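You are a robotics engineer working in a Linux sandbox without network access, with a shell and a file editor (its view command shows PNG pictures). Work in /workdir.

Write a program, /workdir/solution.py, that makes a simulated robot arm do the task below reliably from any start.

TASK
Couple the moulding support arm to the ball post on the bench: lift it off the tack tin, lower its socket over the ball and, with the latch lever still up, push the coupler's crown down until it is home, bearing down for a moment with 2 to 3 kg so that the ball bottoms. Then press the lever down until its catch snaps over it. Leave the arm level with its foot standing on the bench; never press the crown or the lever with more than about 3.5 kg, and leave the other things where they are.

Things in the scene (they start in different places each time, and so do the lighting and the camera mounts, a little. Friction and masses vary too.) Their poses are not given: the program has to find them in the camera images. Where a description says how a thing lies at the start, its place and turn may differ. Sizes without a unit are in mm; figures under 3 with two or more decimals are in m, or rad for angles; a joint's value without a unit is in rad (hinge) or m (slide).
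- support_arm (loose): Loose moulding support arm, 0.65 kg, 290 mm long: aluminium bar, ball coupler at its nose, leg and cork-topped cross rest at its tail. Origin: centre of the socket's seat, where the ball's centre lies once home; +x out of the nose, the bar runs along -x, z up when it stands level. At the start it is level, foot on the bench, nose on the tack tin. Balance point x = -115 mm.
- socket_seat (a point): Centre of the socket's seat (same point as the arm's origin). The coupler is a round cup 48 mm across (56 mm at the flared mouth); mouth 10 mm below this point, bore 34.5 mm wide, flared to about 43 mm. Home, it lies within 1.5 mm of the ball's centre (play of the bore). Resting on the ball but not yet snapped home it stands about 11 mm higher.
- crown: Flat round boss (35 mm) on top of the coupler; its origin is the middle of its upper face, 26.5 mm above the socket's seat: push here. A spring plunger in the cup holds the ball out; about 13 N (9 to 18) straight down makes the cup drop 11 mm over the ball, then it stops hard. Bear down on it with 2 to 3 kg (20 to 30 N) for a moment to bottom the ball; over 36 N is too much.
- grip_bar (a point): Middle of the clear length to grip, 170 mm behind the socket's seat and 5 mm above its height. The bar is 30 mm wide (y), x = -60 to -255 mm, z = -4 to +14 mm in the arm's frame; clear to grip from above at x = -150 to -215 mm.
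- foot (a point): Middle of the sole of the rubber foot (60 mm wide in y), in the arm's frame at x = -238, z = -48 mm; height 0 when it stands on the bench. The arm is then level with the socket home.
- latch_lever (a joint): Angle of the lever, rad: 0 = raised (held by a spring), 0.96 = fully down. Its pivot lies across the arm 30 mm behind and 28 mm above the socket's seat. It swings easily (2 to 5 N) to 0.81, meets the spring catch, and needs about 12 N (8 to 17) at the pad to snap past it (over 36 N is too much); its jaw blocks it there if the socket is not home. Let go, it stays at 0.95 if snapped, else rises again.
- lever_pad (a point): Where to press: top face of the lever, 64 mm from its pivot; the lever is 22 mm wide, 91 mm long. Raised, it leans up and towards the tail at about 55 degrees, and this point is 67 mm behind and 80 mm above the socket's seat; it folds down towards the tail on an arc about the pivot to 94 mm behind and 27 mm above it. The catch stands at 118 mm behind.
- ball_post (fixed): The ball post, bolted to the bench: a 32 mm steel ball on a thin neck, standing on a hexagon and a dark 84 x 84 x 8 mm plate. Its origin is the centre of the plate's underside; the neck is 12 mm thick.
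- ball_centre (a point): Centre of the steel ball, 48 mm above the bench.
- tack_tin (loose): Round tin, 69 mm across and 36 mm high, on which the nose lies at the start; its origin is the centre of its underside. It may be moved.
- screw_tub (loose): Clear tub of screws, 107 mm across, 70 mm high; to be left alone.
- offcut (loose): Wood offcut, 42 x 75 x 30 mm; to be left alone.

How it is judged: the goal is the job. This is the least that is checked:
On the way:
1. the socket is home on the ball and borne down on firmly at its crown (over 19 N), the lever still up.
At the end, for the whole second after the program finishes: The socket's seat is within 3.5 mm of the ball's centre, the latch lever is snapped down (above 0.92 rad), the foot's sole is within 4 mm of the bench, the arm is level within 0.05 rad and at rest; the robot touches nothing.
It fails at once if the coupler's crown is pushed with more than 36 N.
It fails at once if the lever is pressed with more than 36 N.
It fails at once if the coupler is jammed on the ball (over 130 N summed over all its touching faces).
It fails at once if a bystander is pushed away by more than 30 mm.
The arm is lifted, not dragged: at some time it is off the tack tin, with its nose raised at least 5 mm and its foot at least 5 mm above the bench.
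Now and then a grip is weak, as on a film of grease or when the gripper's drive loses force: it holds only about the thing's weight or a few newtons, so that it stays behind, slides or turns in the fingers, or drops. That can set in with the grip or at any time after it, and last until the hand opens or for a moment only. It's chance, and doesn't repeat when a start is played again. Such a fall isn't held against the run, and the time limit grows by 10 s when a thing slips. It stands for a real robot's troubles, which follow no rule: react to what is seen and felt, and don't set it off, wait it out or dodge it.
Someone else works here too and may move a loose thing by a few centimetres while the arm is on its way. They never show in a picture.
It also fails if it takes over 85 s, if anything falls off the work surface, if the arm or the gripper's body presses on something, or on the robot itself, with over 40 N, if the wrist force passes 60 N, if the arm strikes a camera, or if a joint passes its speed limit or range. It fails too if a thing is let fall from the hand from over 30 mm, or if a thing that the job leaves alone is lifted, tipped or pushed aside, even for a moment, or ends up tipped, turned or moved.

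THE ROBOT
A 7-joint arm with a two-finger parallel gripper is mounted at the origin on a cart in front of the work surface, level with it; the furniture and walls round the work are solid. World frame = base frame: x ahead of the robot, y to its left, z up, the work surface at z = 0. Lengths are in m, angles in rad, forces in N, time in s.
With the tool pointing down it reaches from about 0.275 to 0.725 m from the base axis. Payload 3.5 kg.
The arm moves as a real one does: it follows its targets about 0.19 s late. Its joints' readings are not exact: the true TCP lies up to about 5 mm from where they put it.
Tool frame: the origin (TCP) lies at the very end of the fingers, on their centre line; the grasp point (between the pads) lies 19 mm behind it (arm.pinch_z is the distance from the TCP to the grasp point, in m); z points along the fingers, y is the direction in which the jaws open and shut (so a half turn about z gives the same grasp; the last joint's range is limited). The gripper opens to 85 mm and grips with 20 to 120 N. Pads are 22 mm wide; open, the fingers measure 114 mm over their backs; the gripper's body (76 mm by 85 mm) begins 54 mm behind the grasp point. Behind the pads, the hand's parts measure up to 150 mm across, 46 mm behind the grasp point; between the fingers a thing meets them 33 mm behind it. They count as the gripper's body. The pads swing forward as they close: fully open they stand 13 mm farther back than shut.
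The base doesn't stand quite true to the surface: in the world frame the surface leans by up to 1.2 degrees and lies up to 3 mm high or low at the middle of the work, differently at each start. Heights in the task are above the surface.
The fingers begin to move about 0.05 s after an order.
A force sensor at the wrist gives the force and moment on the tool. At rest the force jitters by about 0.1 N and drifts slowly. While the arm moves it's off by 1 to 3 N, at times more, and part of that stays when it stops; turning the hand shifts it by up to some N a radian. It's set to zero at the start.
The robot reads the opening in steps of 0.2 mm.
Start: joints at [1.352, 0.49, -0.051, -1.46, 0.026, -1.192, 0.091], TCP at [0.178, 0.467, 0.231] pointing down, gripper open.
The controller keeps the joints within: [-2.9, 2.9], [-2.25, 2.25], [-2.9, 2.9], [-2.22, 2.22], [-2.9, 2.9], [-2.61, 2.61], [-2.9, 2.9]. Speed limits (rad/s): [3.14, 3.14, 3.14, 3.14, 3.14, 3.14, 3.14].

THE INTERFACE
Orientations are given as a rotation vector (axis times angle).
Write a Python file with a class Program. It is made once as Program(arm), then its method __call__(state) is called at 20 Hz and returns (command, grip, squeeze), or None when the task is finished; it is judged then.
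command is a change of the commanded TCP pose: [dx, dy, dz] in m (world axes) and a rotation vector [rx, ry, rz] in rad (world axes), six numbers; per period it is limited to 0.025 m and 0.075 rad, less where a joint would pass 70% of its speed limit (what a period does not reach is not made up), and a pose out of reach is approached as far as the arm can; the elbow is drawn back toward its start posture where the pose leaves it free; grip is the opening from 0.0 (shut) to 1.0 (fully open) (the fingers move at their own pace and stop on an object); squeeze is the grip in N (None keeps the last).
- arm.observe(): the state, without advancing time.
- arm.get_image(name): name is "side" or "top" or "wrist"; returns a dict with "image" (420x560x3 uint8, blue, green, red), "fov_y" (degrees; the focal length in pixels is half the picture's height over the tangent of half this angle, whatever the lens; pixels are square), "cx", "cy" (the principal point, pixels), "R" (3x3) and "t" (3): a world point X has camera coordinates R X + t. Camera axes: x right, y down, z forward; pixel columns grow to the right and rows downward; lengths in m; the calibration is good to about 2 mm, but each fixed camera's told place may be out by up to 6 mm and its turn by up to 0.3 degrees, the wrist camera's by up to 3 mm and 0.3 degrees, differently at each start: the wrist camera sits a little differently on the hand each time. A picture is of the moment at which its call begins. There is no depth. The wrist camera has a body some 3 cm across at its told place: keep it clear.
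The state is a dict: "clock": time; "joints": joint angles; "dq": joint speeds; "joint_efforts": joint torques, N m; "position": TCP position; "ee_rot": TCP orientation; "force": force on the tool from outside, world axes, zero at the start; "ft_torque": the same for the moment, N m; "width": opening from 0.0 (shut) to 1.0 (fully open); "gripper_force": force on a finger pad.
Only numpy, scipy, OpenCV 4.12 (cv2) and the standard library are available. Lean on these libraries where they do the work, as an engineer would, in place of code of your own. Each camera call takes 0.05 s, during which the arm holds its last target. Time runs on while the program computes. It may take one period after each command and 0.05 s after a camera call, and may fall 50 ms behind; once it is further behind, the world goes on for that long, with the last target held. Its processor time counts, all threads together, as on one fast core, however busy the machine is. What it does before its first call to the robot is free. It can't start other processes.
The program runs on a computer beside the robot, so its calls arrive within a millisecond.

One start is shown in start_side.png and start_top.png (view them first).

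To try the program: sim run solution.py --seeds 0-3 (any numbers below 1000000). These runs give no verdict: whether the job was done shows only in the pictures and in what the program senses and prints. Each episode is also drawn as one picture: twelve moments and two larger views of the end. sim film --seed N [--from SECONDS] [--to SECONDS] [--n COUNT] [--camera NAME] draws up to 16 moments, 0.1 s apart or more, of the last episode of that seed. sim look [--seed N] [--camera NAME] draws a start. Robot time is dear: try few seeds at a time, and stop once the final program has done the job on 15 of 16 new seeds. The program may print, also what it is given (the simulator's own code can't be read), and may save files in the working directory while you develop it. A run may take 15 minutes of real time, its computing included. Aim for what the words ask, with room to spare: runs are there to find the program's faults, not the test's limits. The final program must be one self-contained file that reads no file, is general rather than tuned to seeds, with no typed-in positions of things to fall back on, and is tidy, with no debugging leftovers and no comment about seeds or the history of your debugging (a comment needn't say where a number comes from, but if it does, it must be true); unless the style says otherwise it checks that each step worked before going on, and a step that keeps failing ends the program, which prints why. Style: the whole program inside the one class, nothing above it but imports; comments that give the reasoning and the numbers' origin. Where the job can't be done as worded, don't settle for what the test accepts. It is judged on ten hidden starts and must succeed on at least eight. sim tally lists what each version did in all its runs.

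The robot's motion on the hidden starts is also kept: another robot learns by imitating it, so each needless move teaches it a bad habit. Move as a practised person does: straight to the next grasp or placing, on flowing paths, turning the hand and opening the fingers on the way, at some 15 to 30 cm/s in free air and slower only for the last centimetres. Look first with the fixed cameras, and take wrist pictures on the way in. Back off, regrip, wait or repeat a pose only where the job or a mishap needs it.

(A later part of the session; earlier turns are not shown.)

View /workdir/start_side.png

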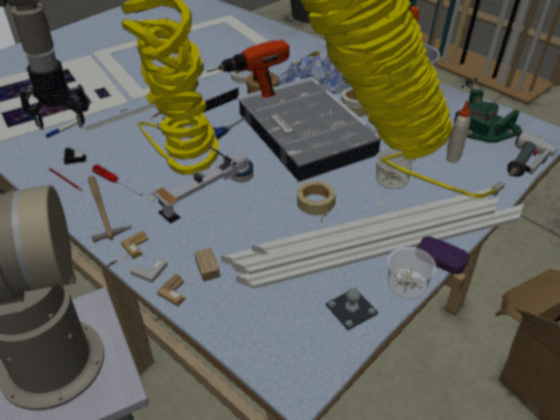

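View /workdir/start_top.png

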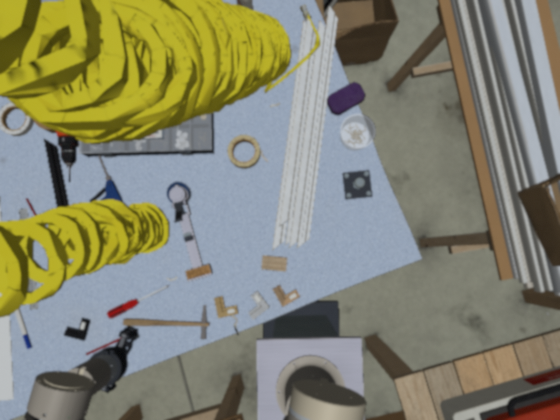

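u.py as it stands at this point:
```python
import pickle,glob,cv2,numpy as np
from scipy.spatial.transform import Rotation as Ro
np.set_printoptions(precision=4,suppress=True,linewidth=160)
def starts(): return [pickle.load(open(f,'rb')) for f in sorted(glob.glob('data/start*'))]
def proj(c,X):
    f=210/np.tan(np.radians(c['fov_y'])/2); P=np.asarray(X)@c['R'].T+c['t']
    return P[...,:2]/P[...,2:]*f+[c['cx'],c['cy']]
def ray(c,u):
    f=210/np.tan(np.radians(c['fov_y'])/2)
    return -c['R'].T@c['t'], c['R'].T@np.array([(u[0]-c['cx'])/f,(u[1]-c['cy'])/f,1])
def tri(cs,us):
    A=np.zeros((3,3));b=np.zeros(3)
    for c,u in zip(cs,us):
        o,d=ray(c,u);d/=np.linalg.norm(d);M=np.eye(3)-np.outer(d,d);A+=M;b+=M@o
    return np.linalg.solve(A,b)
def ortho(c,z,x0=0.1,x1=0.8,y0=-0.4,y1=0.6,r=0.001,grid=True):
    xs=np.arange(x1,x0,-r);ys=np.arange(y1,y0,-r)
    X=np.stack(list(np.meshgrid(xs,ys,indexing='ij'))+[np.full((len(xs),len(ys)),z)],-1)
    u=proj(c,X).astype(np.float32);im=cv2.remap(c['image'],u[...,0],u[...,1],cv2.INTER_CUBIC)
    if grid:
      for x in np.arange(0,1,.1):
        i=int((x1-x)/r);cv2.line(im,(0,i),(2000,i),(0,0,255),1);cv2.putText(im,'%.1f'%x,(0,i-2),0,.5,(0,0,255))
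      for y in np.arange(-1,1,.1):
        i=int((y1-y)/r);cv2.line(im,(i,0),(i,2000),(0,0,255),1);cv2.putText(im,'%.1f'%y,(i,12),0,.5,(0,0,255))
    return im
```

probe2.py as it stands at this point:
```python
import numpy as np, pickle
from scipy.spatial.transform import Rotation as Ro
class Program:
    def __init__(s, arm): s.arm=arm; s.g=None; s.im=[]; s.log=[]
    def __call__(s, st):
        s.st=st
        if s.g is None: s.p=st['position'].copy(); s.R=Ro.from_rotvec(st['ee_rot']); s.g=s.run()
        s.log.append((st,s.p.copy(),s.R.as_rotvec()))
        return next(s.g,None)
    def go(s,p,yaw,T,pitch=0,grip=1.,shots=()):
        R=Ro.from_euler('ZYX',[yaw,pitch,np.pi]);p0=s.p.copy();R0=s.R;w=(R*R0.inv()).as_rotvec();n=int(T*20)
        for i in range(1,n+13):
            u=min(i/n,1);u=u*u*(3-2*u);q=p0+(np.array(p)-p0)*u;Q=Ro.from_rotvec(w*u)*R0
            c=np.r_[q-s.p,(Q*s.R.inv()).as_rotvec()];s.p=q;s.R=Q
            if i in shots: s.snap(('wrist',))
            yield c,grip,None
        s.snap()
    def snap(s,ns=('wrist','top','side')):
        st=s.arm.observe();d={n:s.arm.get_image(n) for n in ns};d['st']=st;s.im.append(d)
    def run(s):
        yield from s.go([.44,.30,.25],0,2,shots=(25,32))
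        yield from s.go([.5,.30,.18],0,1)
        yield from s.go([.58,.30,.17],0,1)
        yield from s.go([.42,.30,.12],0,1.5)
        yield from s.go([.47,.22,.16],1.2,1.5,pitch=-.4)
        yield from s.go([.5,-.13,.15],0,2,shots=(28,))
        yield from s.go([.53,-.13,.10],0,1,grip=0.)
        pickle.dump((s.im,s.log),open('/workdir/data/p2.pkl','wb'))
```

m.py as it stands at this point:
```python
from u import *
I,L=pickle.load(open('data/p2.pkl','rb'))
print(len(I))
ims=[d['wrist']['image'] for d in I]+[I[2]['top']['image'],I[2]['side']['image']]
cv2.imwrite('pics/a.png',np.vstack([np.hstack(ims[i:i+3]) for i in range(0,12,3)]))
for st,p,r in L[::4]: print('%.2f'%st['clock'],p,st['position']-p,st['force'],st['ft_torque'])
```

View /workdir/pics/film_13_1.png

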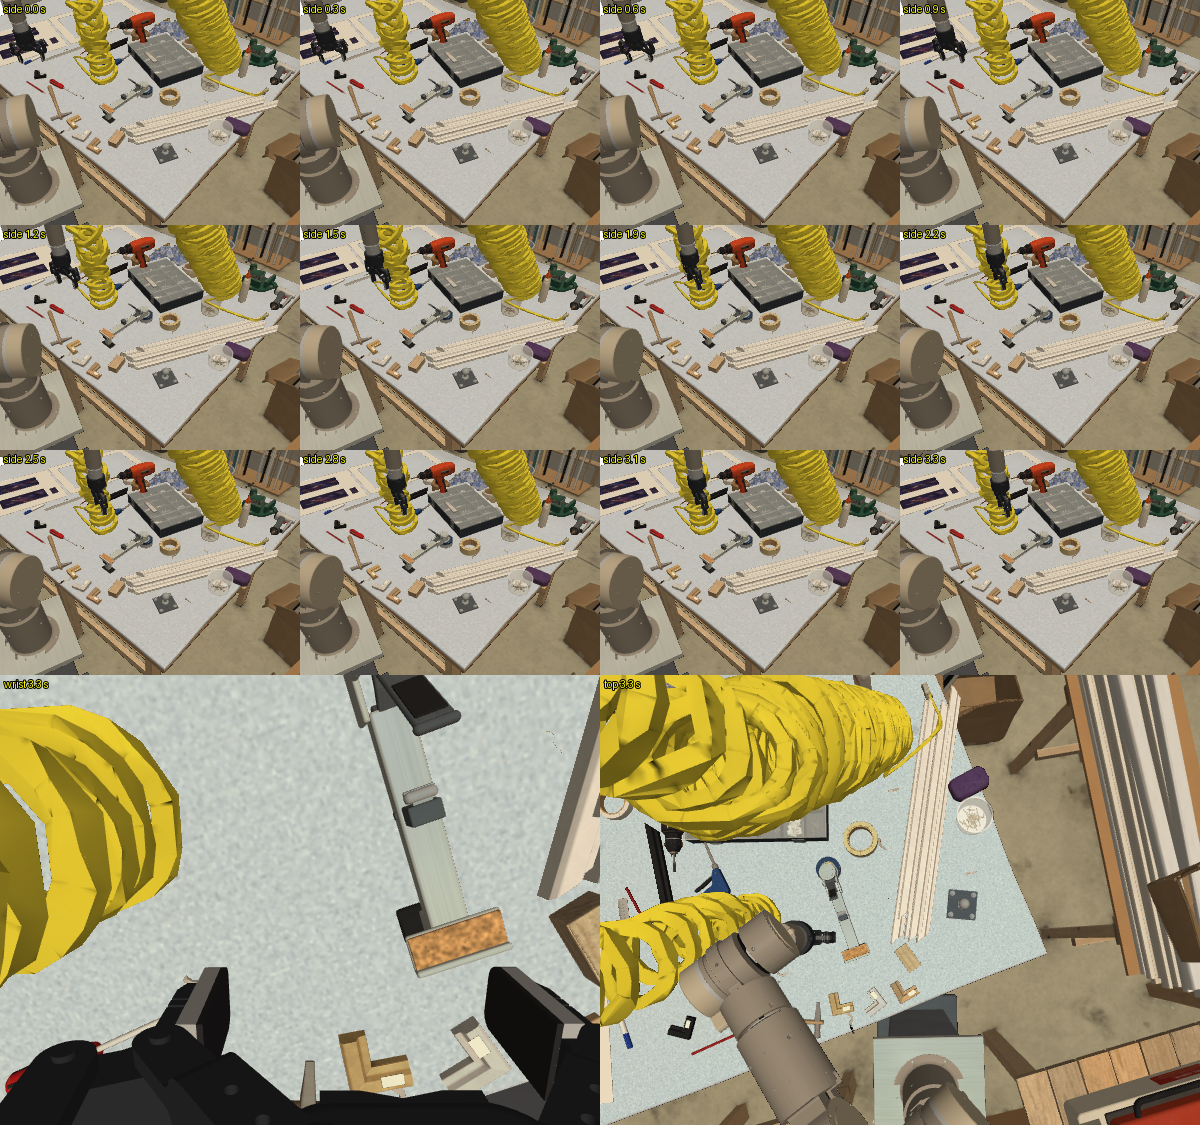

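```bash
cd /workdir; sim film --seed 1 --camera foo 2>&1 | tail -2; python3 - <<'E'
s=open('probe2.py').read()
i=s.index('    def run(s)')
s=s[:i]+'''    def run(s):
        yield from s.go([.30,.30,.25],0.4,1.5,pitch=-.3)
        yield from s.go([.5,.22,.25],0,1.5,pitch=-.35,shots=(20,))
        yield from s.go([.44,.22,.12],0.25,1.5,pitch=-.35)
        yield from s.go([.58,.18,.19],0,1.5)
        yield from s.go([.5,.12,.15],1.2,1.5,pitch=-.7)
        yield from s.go([.55,.1,.45],1.57,2.5,pitch=-1.4)
        yield from s.go([.66,.15,.45],1.9,2,pitch=-1.4)
        yield from s.go([.45,.0,.35],0.5,3,pitch=-.5)
        yield from s.go([.45,-.13,.15],0,2,pitch=-.35,shots=(28,))
        yield from s.go([.53,-.13,.10],0,1,grip=0.)
        yield from s.go([.45,-.25,.08],-1,2,grip=0.)
        pickle.dump((s.im,s.log),open('/workdir/data/p2.pkl','wb'))
'''
open('probe2.py','w').write(s)
E
sim run probe2.py --seeds 1
cat > m.py <<'E'
from u import *
I,L=pickle.load(open('data/p2.pkl','rb'))
print(len(I))
for n,f in (('wrist','a'),('top','b'),('side','c')):
    ims=[d[n]['image'] for d in I if n in d]; ims+=[ims[0]*0]*(-len(ims)%4)
    cv2.imwrite('pics/%s.png'%f,np.vstack([np.hstack(ims[i:i+4]) for i in range(0,len(ims),4)]))
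for st,p,r in L[::8]: print('%.2f'%st['clock'],p,st['position']-p,st['force'],st['ft_torque'],st['joints'].round(2))
E
python3 m.py
```

```text
refused: cameras: side, top, wrist
seed 1: ran (29.65 s)
  peaks (forces smoothed over 0.04 s; joint_speed as a share of its limit): {'wrist_N': 0.81, 'joint_speed': 0.7}
seed 1 drawn, picture: /workdir/pics/film_14_1.png
1 run
13
0.00 [0.1766 0.4678 0.231 ] [0. 0. 0.] [0. 0. 0.] [ 0.0032 -0.0073  0.0022] [ 1.35  0.49 -0.05 -1.46  0.03 -1.19  0.09]
0.40 [0.1982 0.4384 0.2343] [-0.0115  0.0179 -0.0015] [-0.3803  0.0303  0.7979] [0.0074 0.0236 0.0078] [ 1.36  0.47 -0.08 -1.5   0.03 -1.16  0.12]
0.80 [0.2445 0.3755 0.2414] [-0.0209  0.0301 -0.0022] [-2.1461 -1.4292 -0.0899] [-0.0655  0.0919  0.0046] [ 1.4   0.38 -0.22 -1.66  0.03 -1.01  0.28]
1.20 [0.2872 0.3175 0.248 ] [-0.0168  0.0243 -0.0011] [-3.6253 -1.5147 -1.1817] [-0.1205  0.1906  0.0048] [ 1.46  0.3  -0.39 -1.81 -0.02 -0.86  0.51]
1.60 [0.3  0.3  0.25] [-0.0018  0.0031  0.0009] [-5.0583 -0.9142 -1.5928] [-0.1527  0.2377 -0.0264] [ 1.5   0.27 -0.49 -1.89 -0.06 -0.77  0.67]
2.00 [0.3  0.3  0.25] [ 0.0014 -0.0008  0.0006] [-4.9283 -1.3685 -0.8458] [-0.1261  0.2546 -0.0149] [ 1.5   0.27 -0.49 -1.9  -0.07 -0.76  0.69]
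2.55 [0.3208 0.2917 0.25  ] [-0.0141  0.0041  0.0003] [-5.7439 -1.1745 -1.527 ] [-0.1198  0.3092 -0.0101] [ 1.48  0.27 -0.48 -1.9  -0.08 -0.76  0.69]
2.95 [0.39  0.264 0.25 ] [-0.0327  0.0129  0.0003] [-7.2966 -1.5204 -0.7787] [-0.0768  0.3019 -0.0228] [ 1.33  0.32 -0.47 -1.84 -0.05 -0.75  0.64]
3.40 [0.4649 0.234  0.25  ] [-0.027   0.0111 -0.0001] [-6.4586 -1.0485 -1.0322] [-0.0247  0.316  -0.0291] [ 1.1   0.42 -0.44 -1.72 -0.02 -0.76  0.6 ]
3.80 [0.5  0.22 0.25] [-0.009   0.0033 -0.0008] [-6.1303 -0.4417 -1.2319] [-0.0095  0.2919 -0.0366] [ 0.96  0.49 -0.41 -1.62 -0.01 -0.78  0.6 ]
4.20 [0.5  0.22 0.25] [ 0.0006 -0.     -0.0006] [-7.298  -0.2018 -1.2268] [ 0.0076  0.3202 -0.0394] [ 0.93  0.5  -0.39 -1.61 -0.02 -0.78  0.62]
4.75 [0.4971 0.22   0.2437] [ 0.0037 -0.0007  0.0058] [-6.9906 -0.0186 -0.8006] [ 0.0026  0.3249 -0.0418] [ 0.92  0.49 -0.38 -1.61 -0.03 -0.78  0.63]
5.15 [0.4789 0.22   0.2042] [ 0.0115 -0.0017  0.0209] [-6.7492 -0.7349 -0.6038] [-0.0158  0.3107 -0.0384] [ 0.92  0.49 -0.37 -1.7  -0.03 -0.69  0.59]
5.55 [0.4556 0.22   0.1537] [ 0.013  -0.0006  0.0247] [-5.634  -1.0119 -0.578 ] [-0.0488  0.319  -0.0294] [ 0.92  0.5  -0.34 -1.84 -0.01 -0.51  0.52]
5.95 [0.4408 0.22   0.1217] [0.0074 0.0002 0.0136] [-6.8981 -0.8539 -1.8096] [-0.0794  0.331  -0.0193] [ 0.91  0.53 -0.31 -1.96  0.02 -0.35  0.43]
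6.35 [0.44 0.22 0.12] [0.0019 0.0001 0.001 ] [-6.2477 -0.9853 -1.3803] [-0.0773  0.3067 -0.0266] [ 0.91  0.55 -0.3  -1.99  0.04 -0.3   0.39]
6.90 [0.4418 0.2195 0.1209] [-0.0005 -0.     -0.0007] [-5.9549 -0.9726 -1.3385] [-0.0789  0.3236 -0.0203] [ 0.92  0.56 -0.31 -1.98  0.06 -0.3   0.37]
7.30 [0.4763 0.2096 0.1381] [-0.0183  0.0044 -0.01  ] [-6.6292 -1.9035 -1.95  ] [-0.0642  0.3226 -0.0235] [ 0.84  0.56 -0.28 -1.89  0.07 -0.43  0.35]
7.70 [0.5307 0.1941 0.1654] [-0.0247  0.0075 -0.0136] [-6.6036 -1.2954 -0.2425] [-0.0323  0.1976 -0.0302] [ 0.64  0.6  -0.18 -1.62  0.06 -0.76  0.33]
8.10 [0.5732 0.1819 0.1866] [-0.0164  0.0052 -0.0104] [-6.6371 -0.023   0.3254] [-0.0125  0.0574 -0.0296] [ 0.47  0.7  -0.07 -1.28  0.03 -1.11  0.36]
8.50 [0.58 0.18 0.19] [-0.0007 -0.0005 -0.0025] [-5.8395 -0.2165 -0.1227] [-0.0103  0.0139 -0.0343] [ 0.39  0.76  0.   -1.11 -0.   -1.27  0.4 ]
8.90 [0.58 0.18 0.19] [ 0.0011 -0.0003 -0.0005] [-6.342  -0.2948 -0.1528] [-0.0055  0.0264 -0.0359] [ 0.38  0.76  0.02 -1.11 -0.02 -1.28  0.4 ]
9.45 [0.566  0.1695 0.183 ] [0.0106 0.0078 0.0041] [-5.8413  0.5973 -0.2653] [ 0.0045  0.0492 -0.0209] [ 0.37  0.7   0.02 -1.21 -0.   -1.17  0.31]
9.85 [0.536 0.147 0.168] [0.016  0.0113 0.0085] [-4.2848 -1.8373 -0.4248] [-0.183   0.1997 -0.0132] [ 0.24  0.52  0.06 -1.59  0.16 -0.81 -0.24]
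10.25 [0.5083 0.1262 0.1542] [0.0154 0.0097 0.0081] [-2.2874 -1.9777 -1.2495] [-0.3901  0.2727  0.0189] [-0.13  0.41  0.27 -1.84  0.49 -0.65 -1.09]
10.65 [0.5  0.12 0.15] [ 0.0083 -0.0004  0.0041] [-0.8422 -2.3768 -3.0017] [-0.5463  0.2441 -0.0029] [-0.38  0.44  0.37 -1.89  0.71 -0.72 -1.67]
11.05 [0.5  0.12 0.15] [0.0053 0.0017 0.0024] [-1.059  -1.7203 -2.5213] [-0.5371  0.2431 -0.0173] [-0.37  0.46  0.34 -1.88  0.75 -0.74 -1.75]
11.60 [0.502  0.1192 0.1619] [ 0.0032  0.0035 -0.0069] [-1.5288 -2.0382 -3.2216] [-0.5799  0.2446 -0.0111] [-0.35  0.47  0.3  -1.86  0.77 -0.77 -1.78]
12.00 [0.5096 0.1162 0.2074] [ 0.0007  0.0046 -0.022 ] [ 0.1928 -2.4827 -3.9595] [-0.6105  0.2455  0.0015] [-0.4   0.47  0.3  -1.79  0.79 -0.91 -1.82]
12.40 [0.5205 0.1118 0.2731] [-0.0002  0.0043 -0.0303] [ 0.0346 -2.2811 -3.096 ] [-0.711   0.2137 -0.0021] [-0.49  0.48  0.32 -1.66  0.83 -1.13 -1.86]
12.80 [0.5324 0.107  0.3444] [-0.0002  0.0045 -0.032 ] [ 0.34   -1.7738 -4.7034] [-0.8133  0.1634  0.0056] [-0.59  0.52  0.37 -1.5   0.88 -1.37 -1.85]
13.20 [0.5427 0.1029 0.4065] [ 0.0008  0.0038 -0.0269] [ 0.6547 -0.7081 -4.6704] [-0.8818  0.1175  0.0064] [-0.67  0.57  0.45 -1.34  0.94 -1.57 -1.8 ]
13.60 [0.5491 0.1004 0.4445] [ 0.0028  0.0031 -0.0143] [ 0.875  -1.209  -6.2547] [-0.9116  0.0854 -0.0146] [-0.71  0.62  0.53 -1.21  0.99 -1.68 -1.73]
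14.00 [0.55 0.1  0.45] [0.0048 0.0026 0.0004] [ 1.2014 -0.4385 -6.2615] [-0.9226  0.0622 -0.0043] [-0.73  0.64  0.57 -1.17  1.01 -1.72 -1.7 ]
14.40 [0.55 0.1  0.45] [0.0048 0.0027 0.0027] [ 1.0207 -0.1756 -6.2114] [-0.9302  0.0461  0.0065] [-0.74  0.64  0.58 -1.17  1.01 -1.72 -1.7 ]
14.95 [0.5614 0.1052 0.45  ] [-0.0017 -0.0018  0.0016] [ 0.5564 -0.8219 -6.5572] [-0.9382  0.053   0.0152] [-0.74  0.66  0.6  -1.14  0.99 -1.72 -1.68]
15.35 [0.5887 0.1176 0.45  ] [-0.0083 -0.0038  0.0016] [ 1.8129 -0.5206 -6.1918] [-0.929  -0.0114  0.0132] [-0.69  0.74  0.68 -0.99  0.92 -1.76 -1.59]
15.75 [0.6213 0.1324 0.45  ] [-0.01   -0.0044  0.0015] [ 1.8074  1.2923 -7.3755] [-0.9397 -0.1066  0.0037] [-0.61  0.88  0.82 -0.71  0.79 -1.86 -1.43]
16.15 [0.6486 0.1448 0.45  ] [-0.0077 -0.0017  0.0006] [ 2.0997  1.3803 -5.8374] [-0.8922 -0.1778 -0.0269] [-0.5   1.06  1.25 -0.26  0.43 -2.09 -1.17]
16.55 [0.66 0.15 0.45] [-0.006   0.0002 -0.0078] [ 2.2896  1.1237 -6.7345] [-0.9442 -0.2294 -0.018 ] [-0.6   1.2   2.09 -0.29 -0.27 -2.19 -1.02]
16.95 [0.66 0.15 0.45] [-0.0039  0.0002 -0.0054] [ 2.2448  1.094  -6.1472] [-0.9434 -0.2154 -0.0059] [-0.62  1.26  2.4  -0.32 -0.54 -2.23 -0.97]
17.50 [0.6573 0.1481 0.4487] [-0.003   0.0041 -0.0003] [ 2.7023  1.7678 -6.1799] [-0.888  -0.2072 -0.0265] [-0.63  1.25  2.35 -0.37 -0.48 -2.2  -0.96]
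17.90 [0.6382 0.1344 0.4396] [0.0057 0.0083 0.0034] [ 2.9389  1.3932 -5.8416] [-0.922  -0.1584 -0.0245] [-0.82  1.19  2.01 -0.77 -0.14 -1.87 -0.96]
18.30 [0.6056 0.1111 0.4241] [0.0082 0.0139 0.0061] [ 1.982   0.556  -5.8884] [-0.9038 -0.0298 -0.0118] [-1.06  0.97  1.78 -1.19  0.11 -1.52 -0.99]
18.70 [0.5655 0.0825 0.405 ] [0.0087 0.0172 0.0063] [ 0.3834 -2.2901 -4.8027] [-0.8198  0.1246  0.0041] [-1.29  0.61  1.64 -1.53  0.38 -1.26 -1.06]
19.10 [0.5239 0.0528 0.3852] [0.0083 0.0174 0.0014] [-1.6091 -1.8726 -4.7265] [-0.6767  0.2619 -0.0166] [-1.46  0.15  1.47 -1.74  0.72 -1.17 -1.2 ]
19.50 [0.4868 0.0263 0.3675] [ 0.008   0.0148 -0.0002] [-2.9824 -1.5917 -2.7711] [-0.4491  0.3436 -0.0028] [-1.34 -0.16  1.11 -1.87  0.83 -1.18 -1.2 ]
19.90 [0.4602 0.0073 0.3549] [ 0.0022  0.0114 -0.0005] [-4.7136 -1.6506 -2.2479] [-0.2892  0.3948 -0.0059] [-1.14 -0.29  0.9  -1.96  0.72 -1.1  -1.01]
20.30 [0.45 0.   0.35] [-0.0064  0.0052 -0.0029] [-5.324  -1.8008 -2.3327] [-0.1985  0.4098 -0.0152] [-0.96 -0.32  0.79 -2.01  0.58 -1.02 -0.82]
20.70 [0.45 0.   0.35] [-0.0108  0.0029 -0.0044] [-5.0111 -1.7003 -1.2898] [-0.1636  0.3802 -0.0249] [-0.8  -0.28  0.67 -2.01  0.48 -0.98 -0.74]
21.25 [ 0.45   -0.0036  0.3444] [-0.007   0.0047  0.0018] [-5.4427 -1.5635 -1.8679] [-0.1595  0.3761 -0.0077] [-0.64 -0.22  0.54 -1.98  0.41 -0.96 -0.68]
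21.65 [ 0.45   -0.0281  0.3068] [-0.0053  0.0136  0.0166] [-5.0961 -0.9079 -1.2024] [-0.1432  0.383  -0.0104] [-0.54 -0.16  0.45 -2.01  0.33 -0.89 -0.6 ]
22.05 [ 0.45  -0.065  0.25 ] [-0.0051  0.0182  0.0235] [-5.5919 -1.7197 -1.0821] [-0.0855  0.3703 -0.0315] [-0.45 -0.06  0.37 -2.08  0.23 -0.74 -0.46]
22.50 [ 0.45   -0.1019  0.1932] [-0.0055  0.0134  0.0148] [-7.666  -1.4106 -1.4235] [-0.0534  0.3455 -0.0374] [-0.36  0.1   0.25 -2.14  0.09 -0.55 -0.26]
22.90 [ 0.45   -0.1264  0.1556] [-0.0073  0.0114  0.0089] [-6.8945 -0.1324 -1.11  ] [ 0.0145  0.3453 -0.0394] [-0.28  0.23  0.13 -2.15  0.01 -0.44 -0.14]
23.30 [ 0.45 -0.13  0.15] [-0.0057  0.0019 -0.0022] [-7.3485  0.3461 -0.7263] [ 0.0294  0.2997 -0.0347] [-0.22  0.3   0.05 -2.12  0.01 -0.4  -0.11]
23.70 [ 0.45 -0.13  0.15] [-0.0052  0.001  -0.0028] [-7.3797  0.4002 -1.0878] [ 0.0291  0.305  -0.0423] [-0.18  0.32  0.01 -2.1   0.05 -0.4  -0.14]
24.25 [ 0.4782 -0.13    0.1324] [-0.0225  0.0015  0.0074] [-7.4396 -0.2398  0.3111] [ 0.0304  0.2877 -0.0583] [-0.14  0.38 -0.02 -2.01  0.04 -0.48 -0.13]
24.65 [ 0.5217 -0.13    0.1052] [-0.024   0.0021  0.007 ] [-6.7483  1.5105 -0.9108] [ 0.0355  0.0832 -0.0329] [-0.13  0.58  0.01 -1.72 -0.04 -0.75 -0.03]
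25.05 [ 0.53 -0.13  0.1 ] [-0.0077  0.0023 -0.0051] [-6.1604  0.238   0.0691] [ 0.0412 -0.0028 -0.0388] [-0.14  0.71  0.05 -1.52 -0.08 -0.93  0.01]
25.45 [ 0.53 -0.13  0.1 ] [-0.0057  0.0005 -0.0029] [-6.2138  0.1425  0.1678] [ 0.0218 -0.0013 -0.037 ] [-0.14  0.72  0.04 -1.5  -0.08 -0.95  0.01]
26.00 [ 0.5217 -0.1425  0.0979] [-0.0009  0.0094 -0.0017] [-6.664   0.6086  0.6316] [ 0.0377  0.0057 -0.0375] [-0.13  0.72  0.02 -1.5  -0.06 -0.95  0.03]
26.40 [ 0.5018 -0.1722  0.093 ] [0.0056 0.0155 0.    ] [-7.2728  0.6689 -0.2856] [ 0.0304 -0.0061 -0.0475] [-0.15  0.74 -0.03 -1.5  -0.02 -0.94  0.13]
26.80 [ 0.4782 -0.2078  0.087 ] [0.0067 0.0171 0.0002] [-8.5645  1.7815  0.78  ] [ 0.0184 -0.0061 -0.0747] [-0.19  0.75 -0.09 -1.5   0.05 -0.92  0.29]
27.20 [ 0.4583 -0.2375  0.0821] [ 0.0032  0.0136 -0.0009] [-8.0619  3.4888  0.742 ] [-0.0006  0.0091 -0.0887] [-0.24  0.77 -0.14 -1.5   0.1  -0.92  0.45]
27.60 [ 0.45 -0.25  0.08] [-0.0033  0.0048 -0.0025] [-7.9198  4.5457  0.2872] [ 0.0047  0.0053 -0.1128] [-0.29  0.78 -0.16 -1.5   0.13 -0.91  0.55]
28.00 [ 0.45 -0.25  0.08] [-0.0054  0.0014 -0.0038] [-8.231   4.6858  0.3442] [ 0.0088  0.0006 -0.1209] [-0.3   0.78 -0.15 -1.51  0.12 -0.91  0.58]
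```

View /workdir/pics/a.png

View /workdir/pics/b.png

View /workdir/pics/c.png

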